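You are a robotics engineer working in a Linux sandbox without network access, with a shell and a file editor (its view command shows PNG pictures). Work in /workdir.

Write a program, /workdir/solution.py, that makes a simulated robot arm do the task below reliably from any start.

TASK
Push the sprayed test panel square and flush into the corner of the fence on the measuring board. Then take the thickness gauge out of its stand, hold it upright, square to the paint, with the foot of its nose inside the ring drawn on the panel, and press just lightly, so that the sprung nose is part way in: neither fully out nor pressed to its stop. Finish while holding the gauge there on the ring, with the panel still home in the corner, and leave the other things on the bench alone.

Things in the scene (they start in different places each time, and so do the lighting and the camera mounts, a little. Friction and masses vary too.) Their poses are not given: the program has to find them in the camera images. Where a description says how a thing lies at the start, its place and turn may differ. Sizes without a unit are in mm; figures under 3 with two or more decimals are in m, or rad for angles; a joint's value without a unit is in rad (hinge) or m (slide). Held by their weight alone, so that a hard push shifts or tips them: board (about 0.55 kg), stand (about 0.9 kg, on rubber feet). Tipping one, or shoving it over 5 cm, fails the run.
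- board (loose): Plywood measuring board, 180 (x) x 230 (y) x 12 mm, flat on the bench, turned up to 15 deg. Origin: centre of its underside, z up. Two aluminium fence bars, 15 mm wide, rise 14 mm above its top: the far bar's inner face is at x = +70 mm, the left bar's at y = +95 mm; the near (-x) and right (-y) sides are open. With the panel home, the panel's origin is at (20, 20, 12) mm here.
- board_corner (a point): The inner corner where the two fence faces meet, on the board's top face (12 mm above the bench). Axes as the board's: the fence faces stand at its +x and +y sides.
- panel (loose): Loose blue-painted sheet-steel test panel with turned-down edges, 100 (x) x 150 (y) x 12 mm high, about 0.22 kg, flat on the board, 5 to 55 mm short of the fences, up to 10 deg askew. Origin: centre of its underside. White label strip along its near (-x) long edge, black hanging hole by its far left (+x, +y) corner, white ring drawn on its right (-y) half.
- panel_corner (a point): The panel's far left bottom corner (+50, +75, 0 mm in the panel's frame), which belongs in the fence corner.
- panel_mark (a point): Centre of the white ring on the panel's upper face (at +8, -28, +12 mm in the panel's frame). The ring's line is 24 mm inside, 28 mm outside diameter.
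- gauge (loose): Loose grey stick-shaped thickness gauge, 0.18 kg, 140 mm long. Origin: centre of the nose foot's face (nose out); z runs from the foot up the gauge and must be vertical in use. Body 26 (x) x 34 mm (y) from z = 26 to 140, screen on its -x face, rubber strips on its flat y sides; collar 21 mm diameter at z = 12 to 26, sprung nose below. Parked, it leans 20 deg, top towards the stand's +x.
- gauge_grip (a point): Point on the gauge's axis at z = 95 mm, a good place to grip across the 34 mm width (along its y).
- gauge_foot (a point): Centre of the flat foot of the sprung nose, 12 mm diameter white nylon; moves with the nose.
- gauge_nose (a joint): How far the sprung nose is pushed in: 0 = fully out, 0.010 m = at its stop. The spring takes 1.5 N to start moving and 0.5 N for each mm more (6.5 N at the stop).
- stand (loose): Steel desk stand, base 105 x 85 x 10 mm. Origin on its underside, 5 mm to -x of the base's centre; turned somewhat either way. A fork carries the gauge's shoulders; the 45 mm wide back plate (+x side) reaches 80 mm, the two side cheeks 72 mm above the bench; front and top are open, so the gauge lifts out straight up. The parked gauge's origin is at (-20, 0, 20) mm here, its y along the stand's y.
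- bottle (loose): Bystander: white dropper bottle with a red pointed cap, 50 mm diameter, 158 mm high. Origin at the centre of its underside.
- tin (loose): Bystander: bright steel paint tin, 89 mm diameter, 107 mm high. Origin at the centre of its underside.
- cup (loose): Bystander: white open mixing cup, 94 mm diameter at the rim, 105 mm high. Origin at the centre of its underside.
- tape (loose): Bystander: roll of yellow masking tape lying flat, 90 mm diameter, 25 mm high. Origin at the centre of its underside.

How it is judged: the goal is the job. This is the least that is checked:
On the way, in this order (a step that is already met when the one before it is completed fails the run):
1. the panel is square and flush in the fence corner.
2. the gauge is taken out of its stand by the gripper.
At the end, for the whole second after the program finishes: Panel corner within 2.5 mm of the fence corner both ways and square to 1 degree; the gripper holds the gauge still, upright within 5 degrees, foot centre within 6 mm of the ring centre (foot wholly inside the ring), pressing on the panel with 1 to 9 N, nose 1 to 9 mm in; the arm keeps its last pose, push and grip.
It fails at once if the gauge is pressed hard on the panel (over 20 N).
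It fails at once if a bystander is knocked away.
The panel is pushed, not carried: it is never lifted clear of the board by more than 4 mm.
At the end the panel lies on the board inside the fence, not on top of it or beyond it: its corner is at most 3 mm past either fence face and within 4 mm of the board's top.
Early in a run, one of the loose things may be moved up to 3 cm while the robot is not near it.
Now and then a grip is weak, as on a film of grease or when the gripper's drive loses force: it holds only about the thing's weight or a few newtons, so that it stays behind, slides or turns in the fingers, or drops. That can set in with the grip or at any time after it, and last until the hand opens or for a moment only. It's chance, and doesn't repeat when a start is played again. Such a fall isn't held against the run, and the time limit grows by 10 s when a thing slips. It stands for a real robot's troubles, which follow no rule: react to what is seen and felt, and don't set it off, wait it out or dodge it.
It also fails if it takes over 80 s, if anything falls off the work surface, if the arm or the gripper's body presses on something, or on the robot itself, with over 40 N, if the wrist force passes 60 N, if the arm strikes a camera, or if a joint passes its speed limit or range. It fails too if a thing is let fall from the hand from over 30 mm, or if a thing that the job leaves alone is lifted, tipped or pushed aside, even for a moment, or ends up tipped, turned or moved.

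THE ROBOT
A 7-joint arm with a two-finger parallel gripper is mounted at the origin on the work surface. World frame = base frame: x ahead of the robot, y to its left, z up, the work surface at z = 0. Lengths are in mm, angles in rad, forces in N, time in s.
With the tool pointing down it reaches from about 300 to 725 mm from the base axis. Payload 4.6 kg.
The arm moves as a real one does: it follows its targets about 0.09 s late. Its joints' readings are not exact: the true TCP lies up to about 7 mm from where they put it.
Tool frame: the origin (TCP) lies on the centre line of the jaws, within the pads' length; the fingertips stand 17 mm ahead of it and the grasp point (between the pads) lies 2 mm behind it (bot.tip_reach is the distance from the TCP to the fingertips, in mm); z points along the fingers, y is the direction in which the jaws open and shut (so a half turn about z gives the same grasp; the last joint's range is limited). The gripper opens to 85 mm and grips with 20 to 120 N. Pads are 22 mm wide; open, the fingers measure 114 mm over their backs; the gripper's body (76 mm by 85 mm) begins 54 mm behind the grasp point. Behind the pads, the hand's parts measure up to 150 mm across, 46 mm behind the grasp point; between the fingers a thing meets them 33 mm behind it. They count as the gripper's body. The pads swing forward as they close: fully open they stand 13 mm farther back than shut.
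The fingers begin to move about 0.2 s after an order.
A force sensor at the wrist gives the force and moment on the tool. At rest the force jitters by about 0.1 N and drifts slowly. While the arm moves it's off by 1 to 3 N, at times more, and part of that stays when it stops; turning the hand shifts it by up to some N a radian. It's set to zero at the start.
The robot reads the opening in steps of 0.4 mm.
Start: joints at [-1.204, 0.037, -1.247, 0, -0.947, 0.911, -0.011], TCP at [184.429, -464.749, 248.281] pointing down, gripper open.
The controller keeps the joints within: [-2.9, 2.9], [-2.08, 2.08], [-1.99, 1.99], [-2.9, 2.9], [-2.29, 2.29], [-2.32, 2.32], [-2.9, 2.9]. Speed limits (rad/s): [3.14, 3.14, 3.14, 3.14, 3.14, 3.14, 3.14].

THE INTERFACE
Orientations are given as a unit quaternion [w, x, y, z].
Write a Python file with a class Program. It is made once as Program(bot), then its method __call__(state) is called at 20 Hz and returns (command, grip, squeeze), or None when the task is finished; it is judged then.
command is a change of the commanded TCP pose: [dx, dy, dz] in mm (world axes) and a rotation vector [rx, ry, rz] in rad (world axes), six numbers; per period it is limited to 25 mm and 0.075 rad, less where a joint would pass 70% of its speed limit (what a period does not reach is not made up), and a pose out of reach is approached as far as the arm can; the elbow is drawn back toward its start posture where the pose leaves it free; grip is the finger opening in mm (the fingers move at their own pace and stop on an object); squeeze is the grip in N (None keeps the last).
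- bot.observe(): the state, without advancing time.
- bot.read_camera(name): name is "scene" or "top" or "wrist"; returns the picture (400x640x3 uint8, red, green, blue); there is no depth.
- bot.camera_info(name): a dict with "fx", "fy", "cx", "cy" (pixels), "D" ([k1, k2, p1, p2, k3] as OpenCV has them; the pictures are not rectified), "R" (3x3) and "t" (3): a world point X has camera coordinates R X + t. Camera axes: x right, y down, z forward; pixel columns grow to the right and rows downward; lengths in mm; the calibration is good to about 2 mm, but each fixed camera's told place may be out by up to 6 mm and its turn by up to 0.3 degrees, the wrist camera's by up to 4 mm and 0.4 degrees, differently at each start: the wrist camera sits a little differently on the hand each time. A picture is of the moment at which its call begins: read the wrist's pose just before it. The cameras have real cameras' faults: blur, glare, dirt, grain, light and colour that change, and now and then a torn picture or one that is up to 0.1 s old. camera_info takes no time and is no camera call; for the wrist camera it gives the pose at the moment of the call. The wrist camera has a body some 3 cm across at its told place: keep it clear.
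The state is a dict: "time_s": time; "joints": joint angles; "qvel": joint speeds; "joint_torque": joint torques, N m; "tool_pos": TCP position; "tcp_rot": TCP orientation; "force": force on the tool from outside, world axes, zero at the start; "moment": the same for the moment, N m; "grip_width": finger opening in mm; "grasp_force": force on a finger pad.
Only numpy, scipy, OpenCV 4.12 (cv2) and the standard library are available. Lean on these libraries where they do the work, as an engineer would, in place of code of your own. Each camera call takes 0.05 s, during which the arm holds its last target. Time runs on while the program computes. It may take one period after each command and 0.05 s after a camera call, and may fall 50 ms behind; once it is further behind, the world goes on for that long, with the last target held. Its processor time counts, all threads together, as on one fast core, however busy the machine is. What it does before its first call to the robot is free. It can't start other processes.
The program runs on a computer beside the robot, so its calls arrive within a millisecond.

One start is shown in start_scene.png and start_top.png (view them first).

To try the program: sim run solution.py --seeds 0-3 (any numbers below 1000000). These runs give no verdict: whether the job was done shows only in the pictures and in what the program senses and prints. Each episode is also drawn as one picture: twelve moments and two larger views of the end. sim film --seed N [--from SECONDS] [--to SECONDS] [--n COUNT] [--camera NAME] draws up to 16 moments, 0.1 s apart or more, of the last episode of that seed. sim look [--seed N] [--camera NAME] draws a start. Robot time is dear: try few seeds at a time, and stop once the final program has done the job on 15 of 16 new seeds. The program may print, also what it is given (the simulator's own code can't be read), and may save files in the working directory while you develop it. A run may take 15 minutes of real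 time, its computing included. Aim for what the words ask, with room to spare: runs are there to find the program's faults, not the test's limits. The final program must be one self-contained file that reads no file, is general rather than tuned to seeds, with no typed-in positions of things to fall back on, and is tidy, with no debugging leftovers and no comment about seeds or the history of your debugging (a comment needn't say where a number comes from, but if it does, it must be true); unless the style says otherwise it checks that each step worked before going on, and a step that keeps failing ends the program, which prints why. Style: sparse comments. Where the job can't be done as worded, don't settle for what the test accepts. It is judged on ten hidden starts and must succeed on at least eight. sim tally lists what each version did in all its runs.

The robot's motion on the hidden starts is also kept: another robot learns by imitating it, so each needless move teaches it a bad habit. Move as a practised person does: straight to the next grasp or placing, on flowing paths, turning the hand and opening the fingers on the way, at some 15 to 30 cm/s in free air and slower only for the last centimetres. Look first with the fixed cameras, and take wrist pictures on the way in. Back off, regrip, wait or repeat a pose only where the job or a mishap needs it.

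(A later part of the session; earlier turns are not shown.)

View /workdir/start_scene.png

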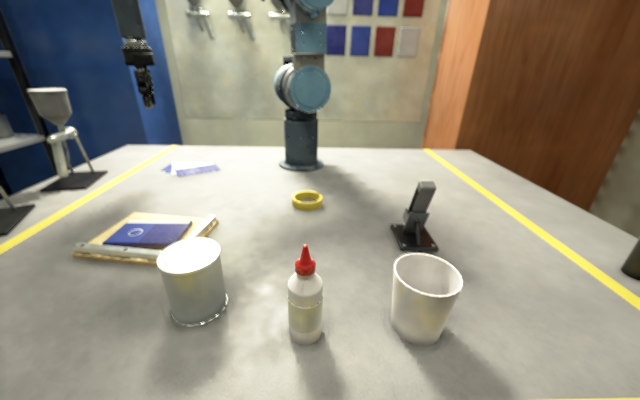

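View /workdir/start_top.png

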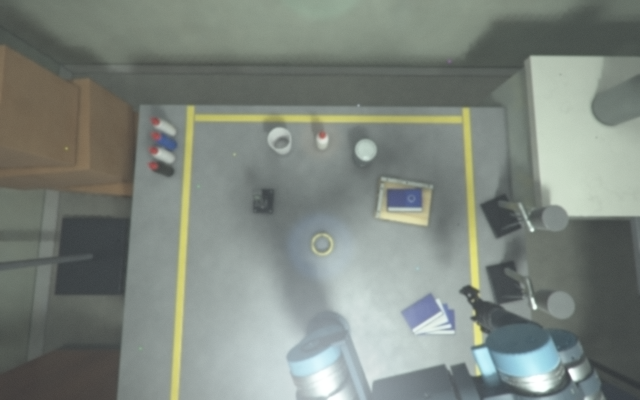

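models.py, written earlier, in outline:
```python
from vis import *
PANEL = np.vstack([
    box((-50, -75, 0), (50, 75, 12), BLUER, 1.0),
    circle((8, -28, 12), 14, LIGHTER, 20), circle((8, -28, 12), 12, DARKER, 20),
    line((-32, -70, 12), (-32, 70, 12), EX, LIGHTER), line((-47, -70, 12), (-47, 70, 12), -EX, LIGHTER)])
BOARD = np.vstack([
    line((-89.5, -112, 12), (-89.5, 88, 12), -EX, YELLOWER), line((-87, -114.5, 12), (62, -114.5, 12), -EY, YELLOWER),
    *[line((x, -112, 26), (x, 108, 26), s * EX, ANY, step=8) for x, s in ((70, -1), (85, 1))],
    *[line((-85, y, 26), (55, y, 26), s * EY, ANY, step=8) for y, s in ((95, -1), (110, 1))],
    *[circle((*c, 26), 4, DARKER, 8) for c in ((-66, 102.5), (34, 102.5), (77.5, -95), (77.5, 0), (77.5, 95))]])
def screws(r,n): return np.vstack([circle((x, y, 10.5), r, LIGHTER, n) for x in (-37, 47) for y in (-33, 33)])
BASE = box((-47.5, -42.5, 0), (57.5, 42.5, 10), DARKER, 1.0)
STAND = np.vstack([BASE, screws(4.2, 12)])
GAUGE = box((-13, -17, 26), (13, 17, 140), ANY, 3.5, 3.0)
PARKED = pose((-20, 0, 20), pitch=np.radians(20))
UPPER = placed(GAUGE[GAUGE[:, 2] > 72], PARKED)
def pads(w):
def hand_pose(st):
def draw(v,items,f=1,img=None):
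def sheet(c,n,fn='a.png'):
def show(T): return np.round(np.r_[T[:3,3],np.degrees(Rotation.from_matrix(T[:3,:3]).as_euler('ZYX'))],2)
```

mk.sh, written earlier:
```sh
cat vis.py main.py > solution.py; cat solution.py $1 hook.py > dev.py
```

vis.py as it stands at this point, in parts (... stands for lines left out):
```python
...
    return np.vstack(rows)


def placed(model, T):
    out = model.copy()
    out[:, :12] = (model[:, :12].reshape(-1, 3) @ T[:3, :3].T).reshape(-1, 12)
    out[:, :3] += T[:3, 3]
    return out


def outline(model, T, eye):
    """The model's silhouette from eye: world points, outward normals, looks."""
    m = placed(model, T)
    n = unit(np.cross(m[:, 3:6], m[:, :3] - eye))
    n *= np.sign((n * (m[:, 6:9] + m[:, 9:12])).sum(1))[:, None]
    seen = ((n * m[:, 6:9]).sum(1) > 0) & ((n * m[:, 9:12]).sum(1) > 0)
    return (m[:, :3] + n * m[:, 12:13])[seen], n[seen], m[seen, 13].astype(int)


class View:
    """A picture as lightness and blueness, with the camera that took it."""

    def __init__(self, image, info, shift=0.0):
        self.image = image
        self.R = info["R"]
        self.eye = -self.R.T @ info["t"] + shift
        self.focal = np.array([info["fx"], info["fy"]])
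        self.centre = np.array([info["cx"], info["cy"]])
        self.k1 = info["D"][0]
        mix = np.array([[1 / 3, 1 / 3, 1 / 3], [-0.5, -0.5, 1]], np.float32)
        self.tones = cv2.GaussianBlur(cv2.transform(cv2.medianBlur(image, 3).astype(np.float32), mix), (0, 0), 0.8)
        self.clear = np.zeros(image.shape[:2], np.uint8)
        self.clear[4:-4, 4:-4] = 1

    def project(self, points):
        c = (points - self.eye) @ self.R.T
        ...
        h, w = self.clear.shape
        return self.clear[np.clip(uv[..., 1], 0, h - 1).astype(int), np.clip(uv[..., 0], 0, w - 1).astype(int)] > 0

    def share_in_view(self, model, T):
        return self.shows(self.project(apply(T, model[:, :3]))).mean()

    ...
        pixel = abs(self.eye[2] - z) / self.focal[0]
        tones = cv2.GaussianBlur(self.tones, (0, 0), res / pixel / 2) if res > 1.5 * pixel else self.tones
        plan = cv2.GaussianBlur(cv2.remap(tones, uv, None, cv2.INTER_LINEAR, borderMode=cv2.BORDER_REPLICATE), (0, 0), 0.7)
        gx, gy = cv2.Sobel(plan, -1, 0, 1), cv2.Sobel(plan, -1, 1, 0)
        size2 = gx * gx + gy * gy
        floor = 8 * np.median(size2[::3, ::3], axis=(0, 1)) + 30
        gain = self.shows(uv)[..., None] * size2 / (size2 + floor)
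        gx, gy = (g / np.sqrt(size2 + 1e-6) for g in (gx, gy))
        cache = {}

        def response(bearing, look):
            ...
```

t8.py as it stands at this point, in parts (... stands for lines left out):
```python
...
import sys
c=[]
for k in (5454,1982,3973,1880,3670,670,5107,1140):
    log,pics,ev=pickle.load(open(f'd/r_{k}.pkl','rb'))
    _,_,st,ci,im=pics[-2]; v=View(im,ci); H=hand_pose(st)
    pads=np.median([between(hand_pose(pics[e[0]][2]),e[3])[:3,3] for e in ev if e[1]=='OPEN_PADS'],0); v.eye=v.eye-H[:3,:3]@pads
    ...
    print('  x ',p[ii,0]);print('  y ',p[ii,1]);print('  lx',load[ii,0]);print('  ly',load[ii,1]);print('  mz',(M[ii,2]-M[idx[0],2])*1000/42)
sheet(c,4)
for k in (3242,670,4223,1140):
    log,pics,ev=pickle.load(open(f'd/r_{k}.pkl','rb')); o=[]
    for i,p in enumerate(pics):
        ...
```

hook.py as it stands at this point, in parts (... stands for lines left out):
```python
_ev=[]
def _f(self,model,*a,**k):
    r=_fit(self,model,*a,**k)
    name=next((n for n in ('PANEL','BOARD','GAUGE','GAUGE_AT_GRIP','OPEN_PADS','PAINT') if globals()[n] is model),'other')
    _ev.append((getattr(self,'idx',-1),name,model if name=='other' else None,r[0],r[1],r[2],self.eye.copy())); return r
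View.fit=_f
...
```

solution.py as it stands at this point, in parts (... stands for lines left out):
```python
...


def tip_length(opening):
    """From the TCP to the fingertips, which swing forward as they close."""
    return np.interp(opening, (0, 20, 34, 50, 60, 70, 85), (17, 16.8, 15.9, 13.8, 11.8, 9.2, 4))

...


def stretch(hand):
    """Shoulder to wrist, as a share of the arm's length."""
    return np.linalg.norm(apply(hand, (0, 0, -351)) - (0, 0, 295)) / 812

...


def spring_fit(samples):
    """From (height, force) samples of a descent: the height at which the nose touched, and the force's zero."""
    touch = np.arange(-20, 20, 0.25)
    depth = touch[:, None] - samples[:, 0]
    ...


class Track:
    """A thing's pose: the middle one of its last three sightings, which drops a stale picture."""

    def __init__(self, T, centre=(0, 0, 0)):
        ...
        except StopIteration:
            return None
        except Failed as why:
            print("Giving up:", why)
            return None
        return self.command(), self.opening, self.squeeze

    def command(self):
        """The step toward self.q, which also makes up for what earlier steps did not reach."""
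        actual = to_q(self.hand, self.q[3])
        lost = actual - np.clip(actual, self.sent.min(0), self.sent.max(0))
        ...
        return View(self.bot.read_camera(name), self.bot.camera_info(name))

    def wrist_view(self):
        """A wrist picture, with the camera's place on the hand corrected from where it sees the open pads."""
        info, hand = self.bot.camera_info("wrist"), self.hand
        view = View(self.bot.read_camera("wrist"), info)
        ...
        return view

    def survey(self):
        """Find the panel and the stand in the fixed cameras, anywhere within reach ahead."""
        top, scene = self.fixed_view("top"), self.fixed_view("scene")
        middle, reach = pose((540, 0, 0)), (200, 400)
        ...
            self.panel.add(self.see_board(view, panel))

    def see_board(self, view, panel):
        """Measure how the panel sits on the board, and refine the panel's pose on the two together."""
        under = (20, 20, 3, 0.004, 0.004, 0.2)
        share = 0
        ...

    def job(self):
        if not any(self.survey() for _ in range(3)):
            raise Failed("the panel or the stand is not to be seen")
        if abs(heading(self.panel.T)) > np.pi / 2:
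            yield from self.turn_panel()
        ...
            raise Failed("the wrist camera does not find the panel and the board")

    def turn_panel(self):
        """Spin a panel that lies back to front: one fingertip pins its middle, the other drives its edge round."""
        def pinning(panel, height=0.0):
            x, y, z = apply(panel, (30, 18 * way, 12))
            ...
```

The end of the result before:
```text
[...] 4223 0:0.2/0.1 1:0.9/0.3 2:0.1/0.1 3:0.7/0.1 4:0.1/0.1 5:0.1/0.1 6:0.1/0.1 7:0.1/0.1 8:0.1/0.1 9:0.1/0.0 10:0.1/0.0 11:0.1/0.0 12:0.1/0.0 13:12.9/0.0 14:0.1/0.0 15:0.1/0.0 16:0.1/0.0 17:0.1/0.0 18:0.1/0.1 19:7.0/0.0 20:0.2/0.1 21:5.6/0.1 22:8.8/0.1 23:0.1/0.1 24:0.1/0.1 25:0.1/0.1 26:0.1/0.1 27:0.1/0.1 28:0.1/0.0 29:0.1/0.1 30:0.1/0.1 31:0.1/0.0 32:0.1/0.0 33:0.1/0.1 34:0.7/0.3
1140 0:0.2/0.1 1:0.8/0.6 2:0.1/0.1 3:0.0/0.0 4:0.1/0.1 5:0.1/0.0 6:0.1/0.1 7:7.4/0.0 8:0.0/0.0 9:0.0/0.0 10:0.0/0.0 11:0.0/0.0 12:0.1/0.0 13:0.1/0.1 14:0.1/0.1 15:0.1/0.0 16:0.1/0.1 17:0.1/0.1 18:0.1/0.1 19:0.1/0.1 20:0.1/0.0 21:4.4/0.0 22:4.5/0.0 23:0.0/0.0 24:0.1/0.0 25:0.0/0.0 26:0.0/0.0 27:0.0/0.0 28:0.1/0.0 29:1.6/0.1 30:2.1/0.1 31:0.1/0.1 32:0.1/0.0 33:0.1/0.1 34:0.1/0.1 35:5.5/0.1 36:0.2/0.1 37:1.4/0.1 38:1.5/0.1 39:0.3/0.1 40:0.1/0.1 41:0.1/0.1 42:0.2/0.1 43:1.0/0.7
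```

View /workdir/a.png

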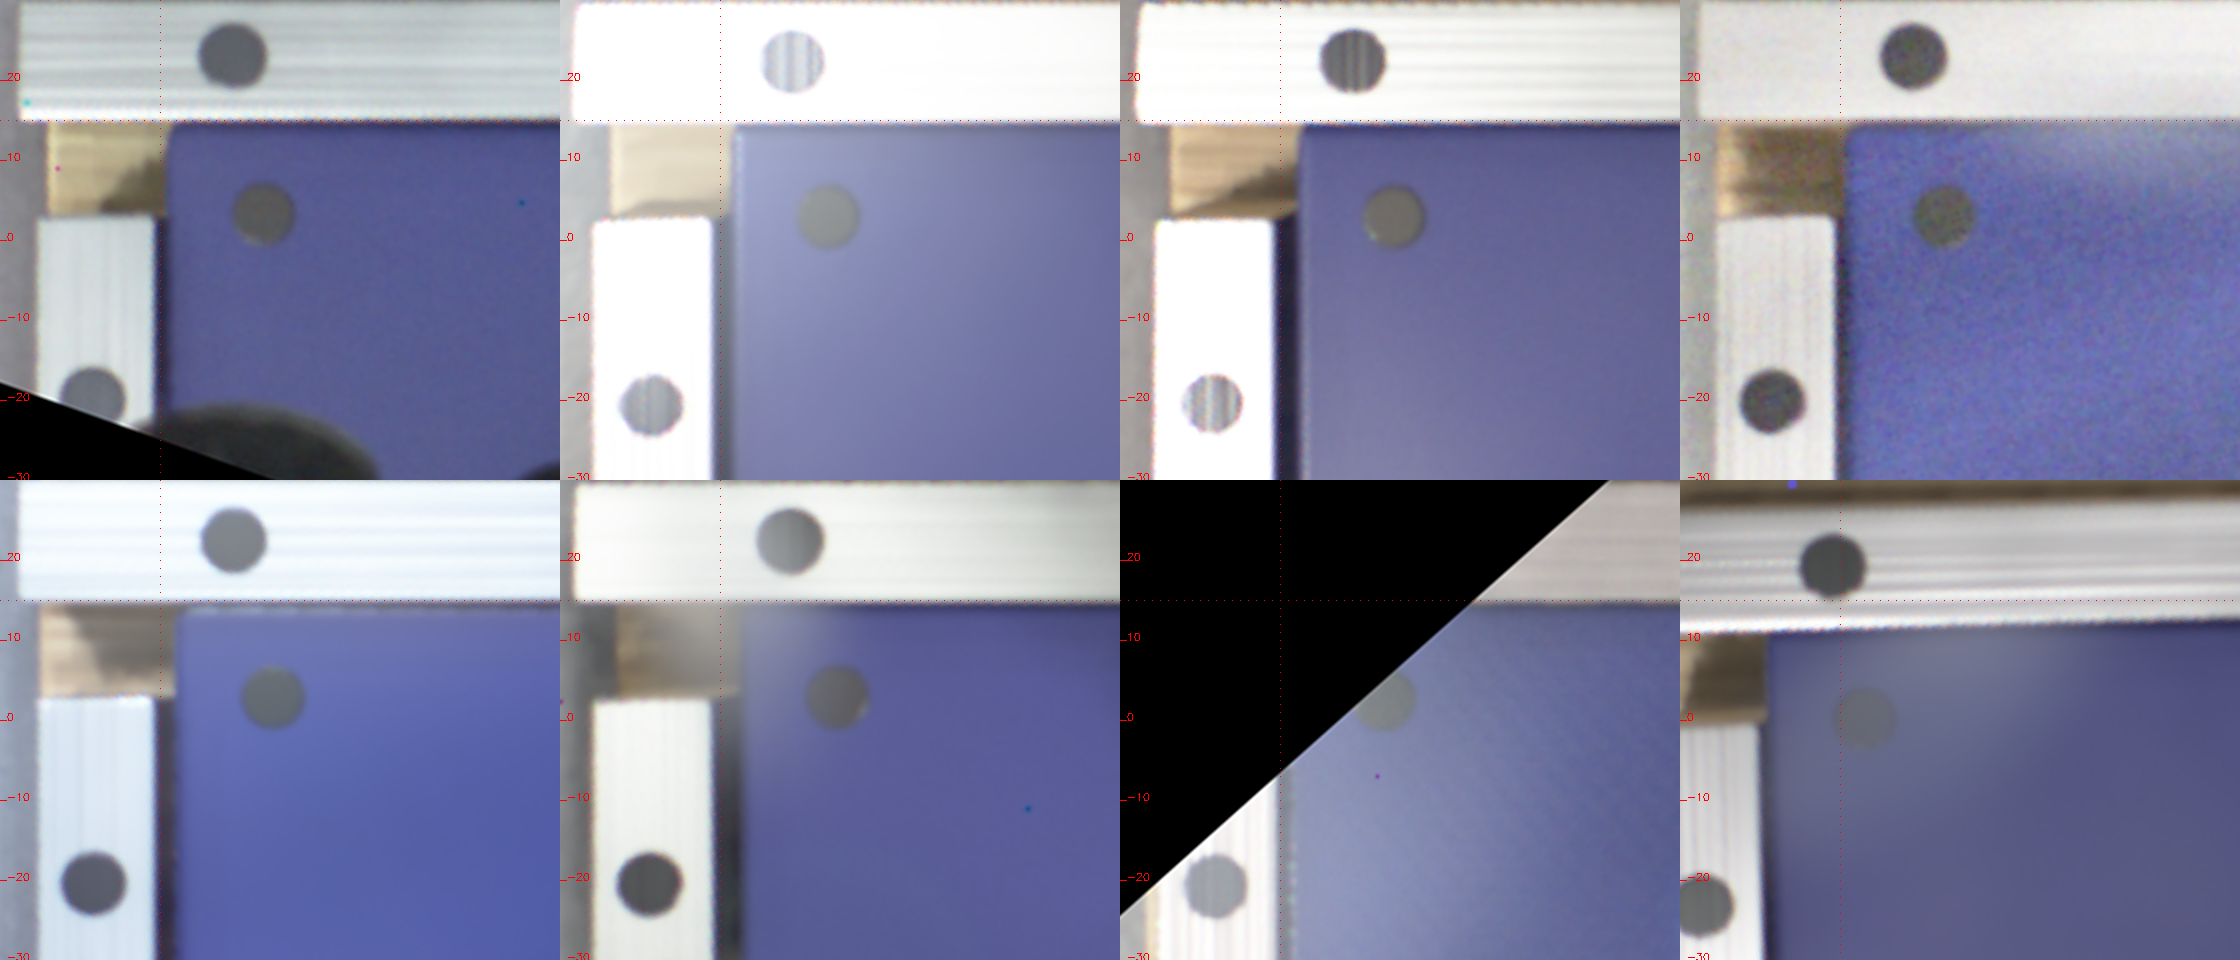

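```bash
cd /workdir; python3 - <<'E'
s=open('vis.py').read()
a=s.index('def placed(');b=s.index('class View')
s=s[:a]+'''def placed(model, T):
    out = model.copy()
    out[:, :12] = (model[:, :12].reshape(-1, 3) @ T[:3, :3].T).reshape(-1, 12)
    out[:, :3] += T[:3, 3]
    return out


def silhouette(model, T, eye):
    """The model's edges seen from eye, for one pose or many: world points, outward normals, which are on its outline."""
    R, t = T[..., :3, :3], T[..., None, :3, 3]
    n = unit(np.cross(model[:, 3:6], model[:, :3] - (eye - t) @ R))
    a, b = (n * model[:, 6:9]).sum(-1), (n * model[:, 9:12]).sum(-1)
    n *= np.sign(a)[..., None]
    back = R.swapaxes(-1, -2)
    return (model[:, :3] + n * model[:, 12:13]) @ back + t, n @ back, a * b > 0


def outline(model, T, eye):
    p, n, seen = silhouette(model, T, eye)
    return p[seen], n[seen], model[seen, 13].astype(int)


def slopes(tones):
    """Unit gradients down and across a picture, and how far each stands out from the grain."""
    down, across = cv2.Sobel(tones, -1, 0, 1), cv2.Sobel(tones, -1, 1, 0)
    power = down * down + across * across + 1e-6
    grain = 8 * np.median(power[::3, ::3], axis=(0, 1)) + 30
    return down / np.sqrt(power), across / np.sqrt(power), power / (power + grain)


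'''+s[b:]
s=s.replace('''        gx, gy = cv2.Sobel(plan, -1, 0, 1), cv2.Sobel(plan, -1, 1, 0)
        size2 = gx * gx + gy * gy
        floor = 8 * np.median(size2[::3, ::3], axis=(0, 1)) + 30
        gain = self.shows(uv)[..., None] * size2 / (size2 + floor)
        gx, gy = (g / np.sqrt(size2 + 1e-6) for g in (gx, gy))
''','''        gx, gy, gain = slopes(plan)
        gain *= self.shows(uv)[..., None]
''')
s=s.replace('''    def share_in_view(''','''    def hide_tear(self):
        """A torn picture has a one-row jump, below which it is old."""
        step = np.abs(np.diff(cv2.blur(self.image[..., 1].astype(np.float32), (9, 1)), axis=0))
        jump = np.maximum(step[1:-1] - step[:-2] - step[2:], 0).mean(1)
        if jump.max() > 0.3 + 4 * np.sort(jump)[-4]:
            self.clear[max(jump.argmax() - 2, 0):] = 0

    def share_in_view(''')
open('vis.py','w').write(s)
E
cat > main.py <<'E'


RING = (8, -28, 12)
HOME = pose((20, 20, 12))
PARKED = pose((-20, 0, 20), pitch=np.radians(20))
# Gripped this high, the gauge's top stays clear of the links between the fingers.
GRIP = pose((0, 0, 115))
DOWN = pose(roll=np.pi)

PANEL = np.vstack([
    box((-50, -75, 0), (50, 75, 12), BLUER, 1.0),
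    circle(RING, 14.2, LIGHTER, 20), circle(RING, 11.9, DARKER, 20), circle((38, 63, 12), 4, ANY, 10),
    line((-32.2, -70, 12), (-32.2, 70, 12), EX, LIGHTER), line((-47, -70, 12), (-47, 70, 12), -EX, LIGHTER)])
PAINT = box((-41, -75, 11), (41, 75, 12), BLUER, step=10)
BOARD = np.vstack([
    line((-89.5, -112, 12), (-89.5, 88, 12), -EX, YELLOWER),
    line((-87, -114.5, 12), (62, -114.5, 12), -EY, YELLOWER),
    *[line((x, -112, 26), (x, 108, 26), s * EX, ANY, step=8) for x, s in ((70, -1), (85, 1))],
    *[line((-85, y, 26), (55, y, 26), s * EY, ANY, step=8) for y, s in ((95, -1), (110, 1))],
    *[circle((*c, 26), 4, DARKER, 8) for c in ((-65.5, 102.5), (34.5, 102.5), (77.5, -95), (77.5, 0), (77.5, 85))]])
BASE = box((-47.5, -42.5, 0), (57.5, 42.5, 10), DARKER, 1.0)
SCREWS = [(x, y, 10.5) for x in (-37, 47) for y in (-33, 33)]
STAND = np.vstack([BASE, *[circle(c, 4.2, LIGHTER, 12) for c in SCREWS]])
STAND_AFAR = np.vstack([BASE[::2], *[circle(c, 5.5, LIGHTER, 6) for c in SCREWS]])
HOLDER = corners((-30, -24, 10), (22, 24, 80))
GAUGE = box((-13, -16.3, 26), (13, 16.3, 140), ANY, 4.0, 3.0)
GAUGE_TOP = placed(GAUGE[GAUGE[:, 2] > 72], PARKED)
GAUGE_HELD = np.vstack([GAUGE[::2], GAUGE[np.abs(GAUGE[:, 5]) < 0.5],
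                        line((11.8, -11, 138.8), (11.8, 11, 138.8), EX + EZ, ANY, step=3)])
GAUGE_BULK = corners((-15, -19, 24), (15, 19, 141))
OPEN_PADS = np.vstack([
    *[line((-4, s * 42.7, 4), (8, s * 42.7, 4), -s * EY, DARKER, step=1.0) for s in (-1, 1)],
    *[line((11, s * 43.2, 4), (11, s * 48.7, 4), EX, DARKER, step=0.7) for s in (-1, 1)]])

# How far a fit may stray from its start: x, y, z, and the turns about them.
RESTING = (20, 20, 8, 0.008, 0.008, 0.2)
SLIDING = (20, 20, 0.05, 1e-4, 1e-4, 0.2)

PERIOD = 0.05
FAST = 260.0
ACCEL = 700.0
METRIC = np.array([1, 1, 1, 260, 260, 260.0])
SENSOR_TO_TIPS = 0.18
NOSE_DEPTH = 4.5


class Failed(Exception):
    """The job cannot be finished."""


class Mishap(Exception):
    """A step went wrong and can be tried again."""


def tip_length(opening):
    """From the TCP to the fingertips, which swing forward as they close."""
    return np.interp(opening, (0, 20, 34, 50, 60, 70, 85), (17, 16.8, 15.9, 13.8, 11.8, 9.2, 4))


def wrap(angle):
    return (angle + np.pi) % (2 * np.pi) - np.pi


def to_pose(q):
    """The hand's pose from q = x, y, z, yaw, pitch, roll, whose angles are zero when it points down."""
    return pose(q[:3], *q[3:]) @ DOWN


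def to_q(T, near_yaw=0.0):
    yaw, pitch, roll = Rotation.from_matrix((T @ DOWN)[:3, :3]).as_euler("ZYX")
    return np.r_[T[:3, 3], near_yaw + wrap(yaw - near_yaw), pitch, roll]


def raised(q, height):
    return q + np.r_[0, 0, height, 0, 0, 0]


def level(T):
    return pose(T[:3, 3], heading(T))


def turned(T, degrees):
    return [T @ pose(yaw=a) for a in np.radians(degrees)]


def stretch(q):
    """Shoulder to wrist, as a share of the arm's length."""
    return np.linalg.norm(apply(to_pose(q), (0, 0, -351)) - (0, 0, 295)) / 812


def spring_fit(samples, spread):
    """From (height, force) samples of a descent: the height at which the nose touched, and the force's zero."""
    touch = np.arange(-30, 45, 0.25)
    depth = touch[:, None] - samples[:, 0]
    residual = samples[:, 1] - (1.5 * np.clip(depth / 0.4, 0, 1) + 0.5 * np.maximum(depth, 0))
    zero = residual.mean(1)
    k = np.argmin(((residual - zero[:, None]) ** 2).sum(1) / 0.4 ** 2 + (touch / spread) ** 2)
    return touch[k], zero[k]


class Track:
    """A thing's pose: the middle one of its last three sightings, which drops a stale picture."""

    def __init__(self, T, centre=(0, 0, 0)):
        self.T, self.centre, self.seen = T, centre, []

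    def add(self, T):
        self.seen = self.seen[-2:] + [T]
        p = np.array([apply(S, self.centre) for S in self.seen])
        spread = np.linalg.norm(p[:, None] - p, axis=2).sum(1)
        self.T = self.seen[np.argmin(spread - 1e-3 * np.arange(len(p)))]

    def sure(self):
        return sum(np.linalg.norm(apply(S, self.centre) - apply(self.T, self.centre)) < 3.5 for S in self.seen) >= 2


class Grip:
    """The gauge's pose in the hand, watched for sliding and turning between the pads."""

    SLIDES = np.arange(-9, 40, 3.0)
    TURNS = np.radians(np.arange(-45, 46) * 0.6)

    def __init__(self, held):
        turns = np.array([pose(pitch=a) for a in self.TURNS])
        slides = np.array([held @ pose((0, 0, -s)) for s in self.SLIDES])
        self.poses = turns[None] @ slides[:, None]
        self.index = (3, 45)
        self.pixels = None
        self.belief = np.zeros(self.poses.shape[:2])
        self.slipped = False

    @property
    def T(self):
        return self.poses[self.index]

    def update(self, view, hand):
        if self.pixels is None:
            p, n, self.seen = silhouette(GAUGE_HELD, hand @ self.poses, view.eye)
            uv = view.project(p)
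            self.pixels = np.round(uv[self.seen]).astype(int)
            self.normals = unit(view.project(p + n) - uv)[self.seen].astype(np.float32)
            self.owner = np.nonzero(self.seen.reshape(self.belief.size, -1))[0]
        shown = view.shows(self.pixels)
        (u, v), n, owner = self.pixels[shown].T, self.normals[shown], self.owner[shown]
        down, across, gain = (a[v, u] for a in slopes(cv2.GaussianBlur(view.tones, (0, 0), 0.8)))
        match = ((across * n[:, :1] + down * n[:, 1:]) ** 8 * gain).max(1)
        score = np.bincount(owner, match, self.belief.size) / (np.bincount(owner, minlength=self.belief.size) + 10)
        self.belief += 0.4 * (score.reshape(self.belief.shape) - self.belief)
        best = np.unravel_index(self.belief.argmax(), self.belief.shape)
        if self.belief[best] - maximum_filter(self.belief, 3)[self.index] > 0.12:
            self.index, self.slipped = best, True


class Program:
    def __init__(self, bot):
        self.bot = bot
        self.q = None
        self.opening, self.squeeze = 85.0, 60.0
        self.watch, self.look_at, self.look_next = None, 0.0, False
        self.wrenches = deque(maxlen=10)
        self.pad_offsets = []
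        self.seats = deque(maxlen=3)
        self.steps = self.job()

    def __call__(self, state):
        self.time, self.width = state["time_s"], state["grip_width"]
        self.hand = pose(state["tool_pos"])
        self.hand[:3, :3] = Rotation.from_quat(state["tcp_rot"], scalar_first=True).as_matrix()
        self.wrenches.append(np.r_[state["force"], state["moment"]])
        if self.q is None:
            self.q = to_q(self.hand)
            self.sent = np.tile(self.q, (7, 1))
        looked = self.look_next and self.watch is not None
        if looked:
            self.look_at = self.time + 3 * PERIOD
            self.watch(self.wrist_view())
        self.look_next = self.watch is not None and self.time + PERIOD * (1.5 + looked) > self.look_at
        # A picture holds the arm for a period: the steps on either side make up for it.
        self.dt = PERIOD * (1 + 0.5 * looked + 0.5 * self.look_next)
        try:
            next(self.steps)
        except StopIteration:
            return None
        except Failed as why:
            print("Giving up:", why)
            return None
        return self.command(), self.opening, self.squeeze

    def command(self):
        """The step toward self.q, which also makes up for what earlier steps did not reach."""
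        actual = to_q(self.hand, self.q[3])
        lost = actual - np.clip(actual, self.sent.min(0), self.sent.max(0))
        self.sent += lost * (np.abs(lost * METRIC) > 2.0)
        last = self.sent[-1]
        step = self.q - last
        step /= max(1, np.linalg.norm(step[:3]) / 24.5, np.linalg.norm(step[3:]) / 0.07)
        self.sent = np.vstack([self.sent[1:], last + step])
        turn = Rotation.from_matrix(to_pose(last + step)[:3, :3] @ to_pose(last)[:3, :3].T)
        return np.r_[step[:3], turn.as_rotvec()]

    def wrench(self, n=1):
        return np.mean(list(self.wrenches)[-n:], axis=0)

    # Motion

    def wait(self, seconds, until=None):
        end = self.time + seconds
        while self.time < end - 0.01 and not (until and until()):
            yield

    def move(self, route, until=None):
        """Follow a spline whose (q, speed) control points route() keeps up to date.

        Returns True if until(way left) cut it short.
        """
        def points():
            return np.array([start] + [q for q, _ in route()])

        start, rest = self.q.copy(), self.wrench(3)[:3]
        control = points()
        speeds = [v for _, v in route()]
        degree = min(2, len(control) - 1)
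        knots = np.r_[[0] * degree, np.linspace(0, 1, len(control) - degree + 1), [1] * degree]
        u = np.linspace(0, 1, 240)
        basis = BSpline.design_matrix(u, knots, degree).toarray()
        limit = basis @ np.r_[speeds[0], speeds]
        at, speed, aim = 0.0, 0.0, control.copy()
        while True:
            blend = 1 - np.exp(-self.dt / 0.07)
            goal = points()
            aim += blend * (goal - aim)
            control += blend * (aim - control)
            path = basis @ control
            legs = np.diff(path * METRIC, axis=0)
            lengths = np.linalg.norm(legs, axis=1) + 1e-9
            s = np.r_[0, np.cumsum(lengths)]
            bend = np.linalg.norm(np.diff(unit(legs), axis=0), axis=1) / lengths[1:]
            cap = np.minimum(limit ** 2, np.r_[np.inf, np.maximum(1.5 * ACCEL / (bend + 1e-9), 400), 0])
            cap = np.minimum.accumulate((cap + 2 * ACCEL * s)[::-1])[::-1] - 2 * ACCEL * s
            way = np.interp(at, u, s)
            for _ in range(5):
                speed = min(speed + ACCEL * self.dt / 5, np.sqrt(max(np.interp(way, s, cap), 25)))
                way = min(way + speed * self.dt / 5, s[-1])
            at = np.interp(way, s, u)
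            self.q = np.array([np.interp(at, u, column) for column in path.T])
            yield
            force = self.wrench()[:3]
            if np.linalg.norm(force - rest) > 14 and np.linalg.norm(force) > np.linalg.norm(rest):
                self.q = raised(self.sent[0], 2)
                yield from self.wait(0.3)
                raise Mishap("the hand met something in its way")
            if until and until(s[-1] - way):
                return True
            if way >= s[-1] and np.abs((goal - control)[-1] * METRIC).max() < 0.8:
                return False

    def reach(self, way_in, descent, see, found, each_step=None):
        """Travel and come down on a thing in one move, while see() finds it with the wrist camera."""
        def blind(left):
            near = 20 < left < 380 or (self.leaving is not None and 70 < self.hand[2, 3] < 215)
            self.watch = look if near else None
            if each_step:
                each_step(left)
            return left < 70 and not found()

        def look(view):
            if self.leaving is not None and np.linalg.norm(self.hand[:2, 3] - self.leaving) < 70:
                self.see_panel(view)
            see(view)

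        if (yield from self.move(lambda: way_in() + descent(), blind)):
            self.watch = see
            yield from self.move(lambda: way_in()[-1:])
            yield from self.wait(1.2, found)
            if not found():
                raise Mishap("the wrist camera does not find what it came for")
            yield from self.move(descent, blind)
        self.watch = None

    def lift_off(self, height):
        """Control points that take the fingers up and away from where they are."""
        if self.q[2] > height - 40:
            return []
        start = self.q + np.r_[-4 * self.hand[:2, 0], 0, 0, 0, 0]
        return [(raised(start, 6), 100), (raised(start, (height - start[2]) / 2), FAST), (raised(start, height - start[2]), FAST)]

    # Seeing

    def fixed_view(self, name):
        return View(self.bot.read_camera(name), self.bot.camera_info(name))

    def wrist_view(self):
        """A wrist picture, with the camera's place on the hand corrected from where it sees the open pads."""
        info, hand = self.bot.camera_info("wrist"), self.hand
        view = View(self.bot.read_camera("wrist"), info)
        if self.width > 85 and len(self.pad_offsets) < 7:
            pads, share, _ = view.fit(OPEN_PADS, hand, (3, 3, 3, 1e-4, 1e-4, 1e-4), (32, 14, 5, 3))
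            if share > 0.7:
                self.pad_offsets.append(between(hand, pads)[:3, 3])
        if self.pad_offsets:
            view.eye = view.eye - hand[:3, :3] @ np.median(self.pad_offsets, axis=0)
        view.hide_tear()
        half, tip = self.width / 2, tip_length(self.width)
        for side in (-1, 1):
            for lo, hi in (((-12, half - 1, tip - 40), (12, half + 14, tip + 1)),
                           ((-18, half + 2, tip - 60), (18, half + 55, tip - 33))):
                view.hide(apply(hand, corners(lo, hi) * (1, side, 1)))
        return view

    def survey(self):
        """Find the panel and the stand in the fixed cameras, anywhere within reach ahead."""
        top, scene = self.fixed_view("top"), self.fixed_view("scene")
        middle, reach = pose((540, 0, 0)), (200, 400)
        paint, score = top.find(PAINT, turned(middle @ pose((0, 0, 12)), range(-28, 29, 7)), reach, 24, 4)
        paint = top.fit(PAINT, paint, SLIDING, (3, 2))[0]
        if score < 0.4:
            return False
        ways = [T @ pose((-9, 0, 0)) for T in turned(paint, (0, 180))]
        marks = (circle(RING, 13, ANY, 16)[:, :3], line((-40, -65, 12), (-40, 65, 12), EX, ANY)[:, :3])
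        panel = max(ways, key=lambda T: sum(top.whiteness(apply(T, m)) for m in marks))

        top.hide(apply(panel, corners((-80, -105, 0), (80, 105, 12))))
        guesses = turned(middle, range(-72, 73, 8))
        scores = top.search(STAND_AFAR, guesses, reach, 10, 4)
        best = scores.max(0)
        peaks = np.argwhere(best == maximum_filter(best, 15))
        found = []
        # Shadows can look like the base from above, but they have no gauge standing in them.
        for i, j in sorted(peaks, key=lambda c: -best[tuple(c)])[:4]:
            T = pose((4 * i - reach[0], 4 * j - reach[1], 0)) @ guesses[scores[:, i, j].argmax()]
            gauge = scene.search(GAUGE_TOP[::2], [T], (28, 16), 130, 4).max()
            base = scene.search(BASE, [T], (16, 12), 10, 4).max()
            found.append((1.5 * best[i, j] + gauge + 0.5 * base, T))
        score, stand = max(found, key=lambda f: f[0])
        self.panel, self.stand = Track(panel), Track(stand, (PARKED @ GRIP)[:3, 3])
        return score > 0.9

    def see_panel(self, view):
        panel = level(self.panel.T)
        if view.share_in_view(PANEL, panel) < (0.25 if self.panel.seen else 0.45):
            return
        share = 0
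        if self.panel.seen:
            found, share, count = view.fit(PANEL, panel, RESTING, (12, 6, 3))
        if share < 0.65:
            found, _ = view.find(PANEL[::2], turned(panel, range(-12, 13, 3)), (48, 48), 24, 2.5)
            found, share, count = view.fit(PANEL, found, RESTING)
        if share >= 0.65 and count >= 40:
            self.panel.add(self.see_board(view, found))

    def see_board(self, view, panel):
        """Measure how the panel sits on the board, and refine the panel's pose on the two together."""
        under = (20, 20, 3, 0.004, 0.004, 0.2)
        share = 0
        if self.seats:
            board = panel @ np.linalg.inv(self.seat())
            if view.share_in_view(BOARD, board) < 0.3:
                return panel
            board, share, count = view.fit(BOARD, board, under, (6, 4, 3))
        if share < 0.7:
            facing = panel if abs(heading(panel)) < np.pi / 2 else panel @ pose(yaw=np.pi)
            board, _ = view.find(BOARD, turned(facing @ pose((5, 5, -12)), range(-15, 16, 3)), (50, 50), 18, 2.5)
            board, share, count = view.fit(BOARD, board, under)
        if share < 0.7 or count < 55:
            return panel
        along_ray = (panel[:3, 3] - view.eye) * (board[2, 3] + 12 - panel[2, 3]) / (panel[2, 3] - view.eye[2])
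        seat = between(board, pose(along_ray) @ panel)
        seat = pose((*seat[:2, 3], 12), heading(seat))
        free = PANEL[(apply(seat, PANEL[:, :3])[:, :2] < (64, 89)).all(1)]
        board = view.fit(np.vstack([BOARD, placed(free, seat)]), board, RESTING, (4,))[0]
        panel = view.fit(free, board @ seat, (1, 1, 0.05, 1e-4, 1e-4, 0.02), (3,))[0]
        seat = between(view.fit(BOARD, board, SLIDING, (3,))[0], panel)
        self.seats.append(np.r_[seat[:2, 3], wrap(heading(seat) - np.pi / 2) + np.pi / 2])
        return panel

    def seat(self):
        """The panel's pose on the board."""
        x, y, yaw = np.median(self.seats, axis=0)
        return pose((x, y, 12), yaw)

    def board(self):
        return level(self.panel.T) @ np.linalg.inv(self.seat())

    def is_home(self, gap, degrees):
        corner = apply(self.seat(), (50, 75, 0))[:2]
        return np.abs(corner - (70, 95)).max() < gap and abs(heading(self.seat())) < np.radians(degrees)

    def see_stand(self, view):
        def model(T):
            hull = Delaunay(view.project(np.vstack([apply(T @ PARKED, GAUGE_BULK), apply(T, HOLDER)])))
            return np.vstack([STAND[hull.find_simplex(view.project(apply(T, STAND[:, :3]))) < 0], GAUGE_TOP])

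        stand = level(self.stand.T)
        if view.share_in_view(STAND, stand) < (0.4 if self.stand.seen else 0.7):
            return
        share = 0
        if self.stand.seen:
            found, share, count = view.fit(model(stand), stand, RESTING, (12, 6, 3))
        if share < 0.6:
            found, _ = view.find(STAND, turned(stand, range(-12, 13, 3)), (48, 48), 10, 2)
            found, share, count = view.fit(model(found), found, RESTING)
        if share >= 0.6 and count >= 40:
            self.stand.add(found)

    def see_carried(self, view):
        if apply(self.hand @ self.grip.T, GAUGE_BULK)[:, 2].min() > 70 or self.grip.pixels is not None:
            self.grip.update(view, self.hand)
        view.hide(apply(self.hand @ self.grip.T, GAUGE_BULK))
        self.see_panel(view)

    # The job

    def job(self):
        if not any(self.survey() for _ in range(3)):
            raise Failed("the panel or the stand is not to be seen")
        self.pushed, self.leaving = False, None
        for _ in range(5):
            try:
                if not self.pushed:
                    yield from self.push_home()
                yield from self.take_gauge()
                yield from self.press()
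                return
            except Mishap as why:
                print(f"{self.time:.1f} s: {why}")
                self.watch = None
                raise Failed("stop")
        raise Failed("too many mishaps")

    def reach_panel(self, goal):
        def way_in():
            over = goal() + np.r_[30 * to_pose(goal())[:2, 0], 225 - goal()[2], 0, 0, 0]
            middle = np.r_[(start[:2] + over[:2]) / 2, max(over[2], start[2]), 0.35 * start[3:] + 0.65 * over[3:]]
            return rise + [(middle, FAST), (over, FAST)]

        def descent():
            return [(raised(goal(), 60), 170), (raised(goal(), 14), 80), (goal(), 50)]

        start, rise = self.q.copy(), self.lift_off(200)
        self.opening, self.leaving = 85.0, None
        yield from self.reach(way_in, descent, self.see_panel, lambda: self.panel.sure() and self.seats and self.pad_offsets)

    def turn_panel(self):
        """Spin a panel that lies back to front: one fingertip pins its middle, the other drives its edge round."""
        def pinning(height):
            x, y, z = apply(level(self.panel.T), (30, 18 * way, 12))
            yaw = wrap(heading(self.panel.T) - np.pi) - way * np.pi / 4
            return np.array([x, y, z + tip_length(85) - 3 + height, yaw, 0, way * 0.065])

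        way = 1 if self.panel.T[1, 3] > 0 else -1
        yield from self.reach_panel(lambda: pinning(2))
        yield from self.wait(0.1)
        rest, seat, board = self.wrench(2)[2], self.seat(), self.board()
        if not (yield from self.move(lambda: [(pinning(-5), 8)], lambda left: self.wrench()[2] - rest > 2.5)):
            raise Mishap("the fingertip did not meet the panel")
        hold = between(level(self.panel.T), to_pose(self.q))
        angle = way * np.pi - wrap(heading(seat) - np.pi)
        clear_of_fences = np.array([-25, -3, 12])
        sink, steps = 0.0, 76
        for f in np.linspace(0, 1, steps):
            f = f * f * (3 - 2 * f)
            centre = clear_of_fences + (seat[:3, 3] - clear_of_fences) * max(1 - f / 0.27, 0) ** 2
            panel = board @ pose(centre, heading(seat) + f * angle)
            sink += np.clip(0.03 * (8 - (self.wrench()[2] - rest)), -0.3, 0.15)
            if sink > 4:
                raise Failed("the fingertip slid off the panel while turning it")
            self.q = raised(to_q(panel @ hold, self.q[3]), -sink)
            yield
        self.panel = Track(panel)
        self.seats.clear()

    def push_home(self):
        """With the open hand astride the near right corner, push the panel to the far fence, then along it."""
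        def astride(panel, dx, dy):
            x, y, z = apply(level(panel), (-27.6 + dx, -52.6 + dy, 5))
            return np.array([x, y, z + tip_length(85), heading(panel) + np.pi / 4, 0, 0])

        def load():
            # The moment shows a side force at the fingertips far more finely than the force reading does.
            mx, my = self.wrench()[3:5] - rest
            return np.array([my, -mx]) @ home[:2, :2] / SENSOR_TO_TIPS

        def at_fence(axis):
            def felt(left):
                past = (self.hand[:3, 3] - flush) @ home[:3, axis]
                if axis == 0 and past < -7:
                    sliding.append(np.linalg.norm(load()))
                return past > -0.8 and load()[axis] > np.median(sliding) + 0.45
            return felt

        if abs(heading(self.panel.T)) > np.pi / 2:
            yield from self.turn_panel()
        yield from self.reach_panel(lambda: astride(self.panel.T, -6, -6))
        home, rest, sliding = self.board() @ HOME, self.wrench(3)[3:5], deque([0.6], maxlen=5)
        print('seat', show(self.seat()), 'panel', show(self.panel.T), 'pads', np.median(self.pad_offsets, axis=0), len(self.pad_offsets))
        flush, near = astride(home, 0, 0)[:3], astride(home, -5, -4)
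        route = [((self.q + near) / 2, 130), (near, 30), (astride(home, -1, -4), 18), (astride(home, 4, -4), 15)]
        far = yield from self.move(lambda: route, at_fence(0))
        dx = (self.q[:3] - flush) @ home[:3, 0]
        left = yield from self.move(lambda: [(astride(home, dx, 5), 16)], at_fence(1))
        print('felt', far, left, (self.q[:3] - flush) @ home[:3, :2], np.median(sliding))
        yield from self.wait(0.1)
        self.panel = Track(home)
        self.panel.add(home)
        self.seats.clear()
        self.seats.append(np.r_[HOME[:2, 3], 0])
        self.pushed, self.leaving = True, self.hand[:2, 3]

    def take_gauge(self):
        def grasp(back=0.0):
            hand = self.stand.T @ PARKED @ GRIP @ pose(pitch=-lean) @ DOWN @ pose((0, 0, 19 - tip_length(34)))
            return raised(to_q(hand @ pose((0, 0, -back / 3))), back * 2 / 3)

        def each_step(left):
            if left < 220:
                self.opening = 62
            if len(self.seats) == 3 and not self.is_home(1.7, 0.7):
                self.pushed = False
                raise Mishap("the panel is not flush in the corner")

        # Along the gauge's axis where the arm reaches that far, more upright where it does not.
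        for lean in np.radians(np.arange(0, 31, 2)):
            if max(stretch(grasp(back)) for back in (0, 100)) < 0.965:
                break
        rise = self.lift_off(225)
        yield from self.reach(lambda: rise + [(grasp(115), FAST)],
                              lambda: [(grasp(55), 150), (grasp(22), 90), (grasp(), 60)],
                              self.see_stand, self.stand.sure, each_step)
        print('lean', np.degrees(lean), 'seats', np.array(self.seats).ravel())
        self.leaving = None
        yield from self.close_on(self.stand.T @ PARKED)

    def close_on(self, gauge):
        self.opening = 15
        yield from self.wait(0.42)
        yield from self.wait(0.5, lambda: self.width < 36)
        self.grip = Grip(between(self.hand, gauge))
        self.check_grip()

    def check_grip(self):
        if not 22 < self.width < 37:
            raise Mishap("the gauge is not in the fingers")

    def press(self):
        def holding(gauge):
            return to_q(gauge @ np.linalg.inv(self.grip.T))

        def over_ring(height):
            return holding(pose(apply(self.panel.T, RING) + height * EZ, yaw))

        def foot():
            return (self.hand @ self.grip.T)[:3, 3] - apply(self.panel.T, RING)

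        def route():
            clear = holding(pose(parked[:3, 3] + 105 * EZ, yaw, 0.1))
            return [(raised(start, 25), 150), (raised(start, 60), 220), (clear, FAST), (over_ring(85), FAST),
                    (over_ring(32), 130), (over_ring(12), 40), (over_ring(6), 20), (over_ring(-14), 20)]

        def feel(left):
            self.check_grip()
            if foot()[2] > 14 or left > 60:
                return False
            self.watch = None
            samples.append((foot()[2], self.wrench()[2]))
            self.touch, self.rest = spring_fit(np.array(samples), 3)
            return len(samples) > 4 and self.touch - foot()[2] - (self.q[2] - self.hand[2, 3]) > NOSE_DEPTH

        start, parked = self.q.copy(), self.hand @ self.grip.T
        yaw = heading(parked)
        samples = []
        self.watch = self.see_carried
        yield from self.move(route, feel)
        yield from self.wait(0.4)
        print('seats', np.array(self.seats).ravel(), 'grip', self.grip.index)
        print('press', self.touch, self.wrench(5)[2] - self.rest, foot())
E
sed -i "s/'GAUGE','GAUGE_AT_GRIP',/'GAUGE',/" hook.py; sh mk.sh
cat > t9.py <<'E'
from dev import *
from models import draw,sheet,hand_pose,plan
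import time
c=[]
for k,lean in ((4210,0),(5454,20),(1982,0),(3973,0),(1880,18),(3670,12),(670,6),(5107,0)):
    log,pics,ev=pickle.load(open(f'd/r_{k}.pkl','rb'))
    P=_P.__new__(_P); P.pad_offsets=[between(hand_pose(pics[e[0]][2]),e[3])[:3,3] for e in ev if e[1]=='OPEN_PADS']
    held=np.linalg.inv(GRIP@pose(pitch=-np.radians(lean))@DOWN@pose((0,0,19-tip_length(34)-.4))); G=Grip(held); out=[]
    for _,n,st,ci,im in pics:
        if n!='wrist' or st['grip_width']>40: continue
        class B: camera_info=lambda s,n:ci; read_camera=lambda s,n:im
        P.bot=B(); P.hand=hand_pose(st); P.width=st['grip_width']; v=P.wrist_view()
        if apply(P.hand@held,GAUGE_BULK)[:,2].min()<70 and G.pixels is None: continue
        t=time.time(); G.update(v,P.hand); t=time.time()-t
        if not out: print('first',round(t,3),end=' ')
        b=np.unravel_index(G.belief.argmax(),G.belief.shape); out.append('%d,%d:%.2f/%.2f'%(b[0]-3,b[1]-45,G.belief.max(),maximum_filter(G.belief,3)[3,45]))
        if len(out) in(6,14): c.append(cv2.resize(cv2.applyColorMap(np.uint8(G.belief*255/.8),cv2.COLORMAP_JET),None,fx=8,fy=8,interpolation=0))
    print(k,round(t,3),G.slipped,' '.join(out))
sheet(c,2)
E
python3 t9.py
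```

View /workdir/a.png

```text
Traceback (most recent call last):
  File "/workdir/t9.py", line 7, in <module>
    P=_P.__new__(_P); P.pad_offsets=[between(hand_pose(pics[e[0]][2]),e[3])[:3,3] for e in ev if e[1]=='OPEN_PADS']
      ^^
NameError: name '_P' is not defined
```

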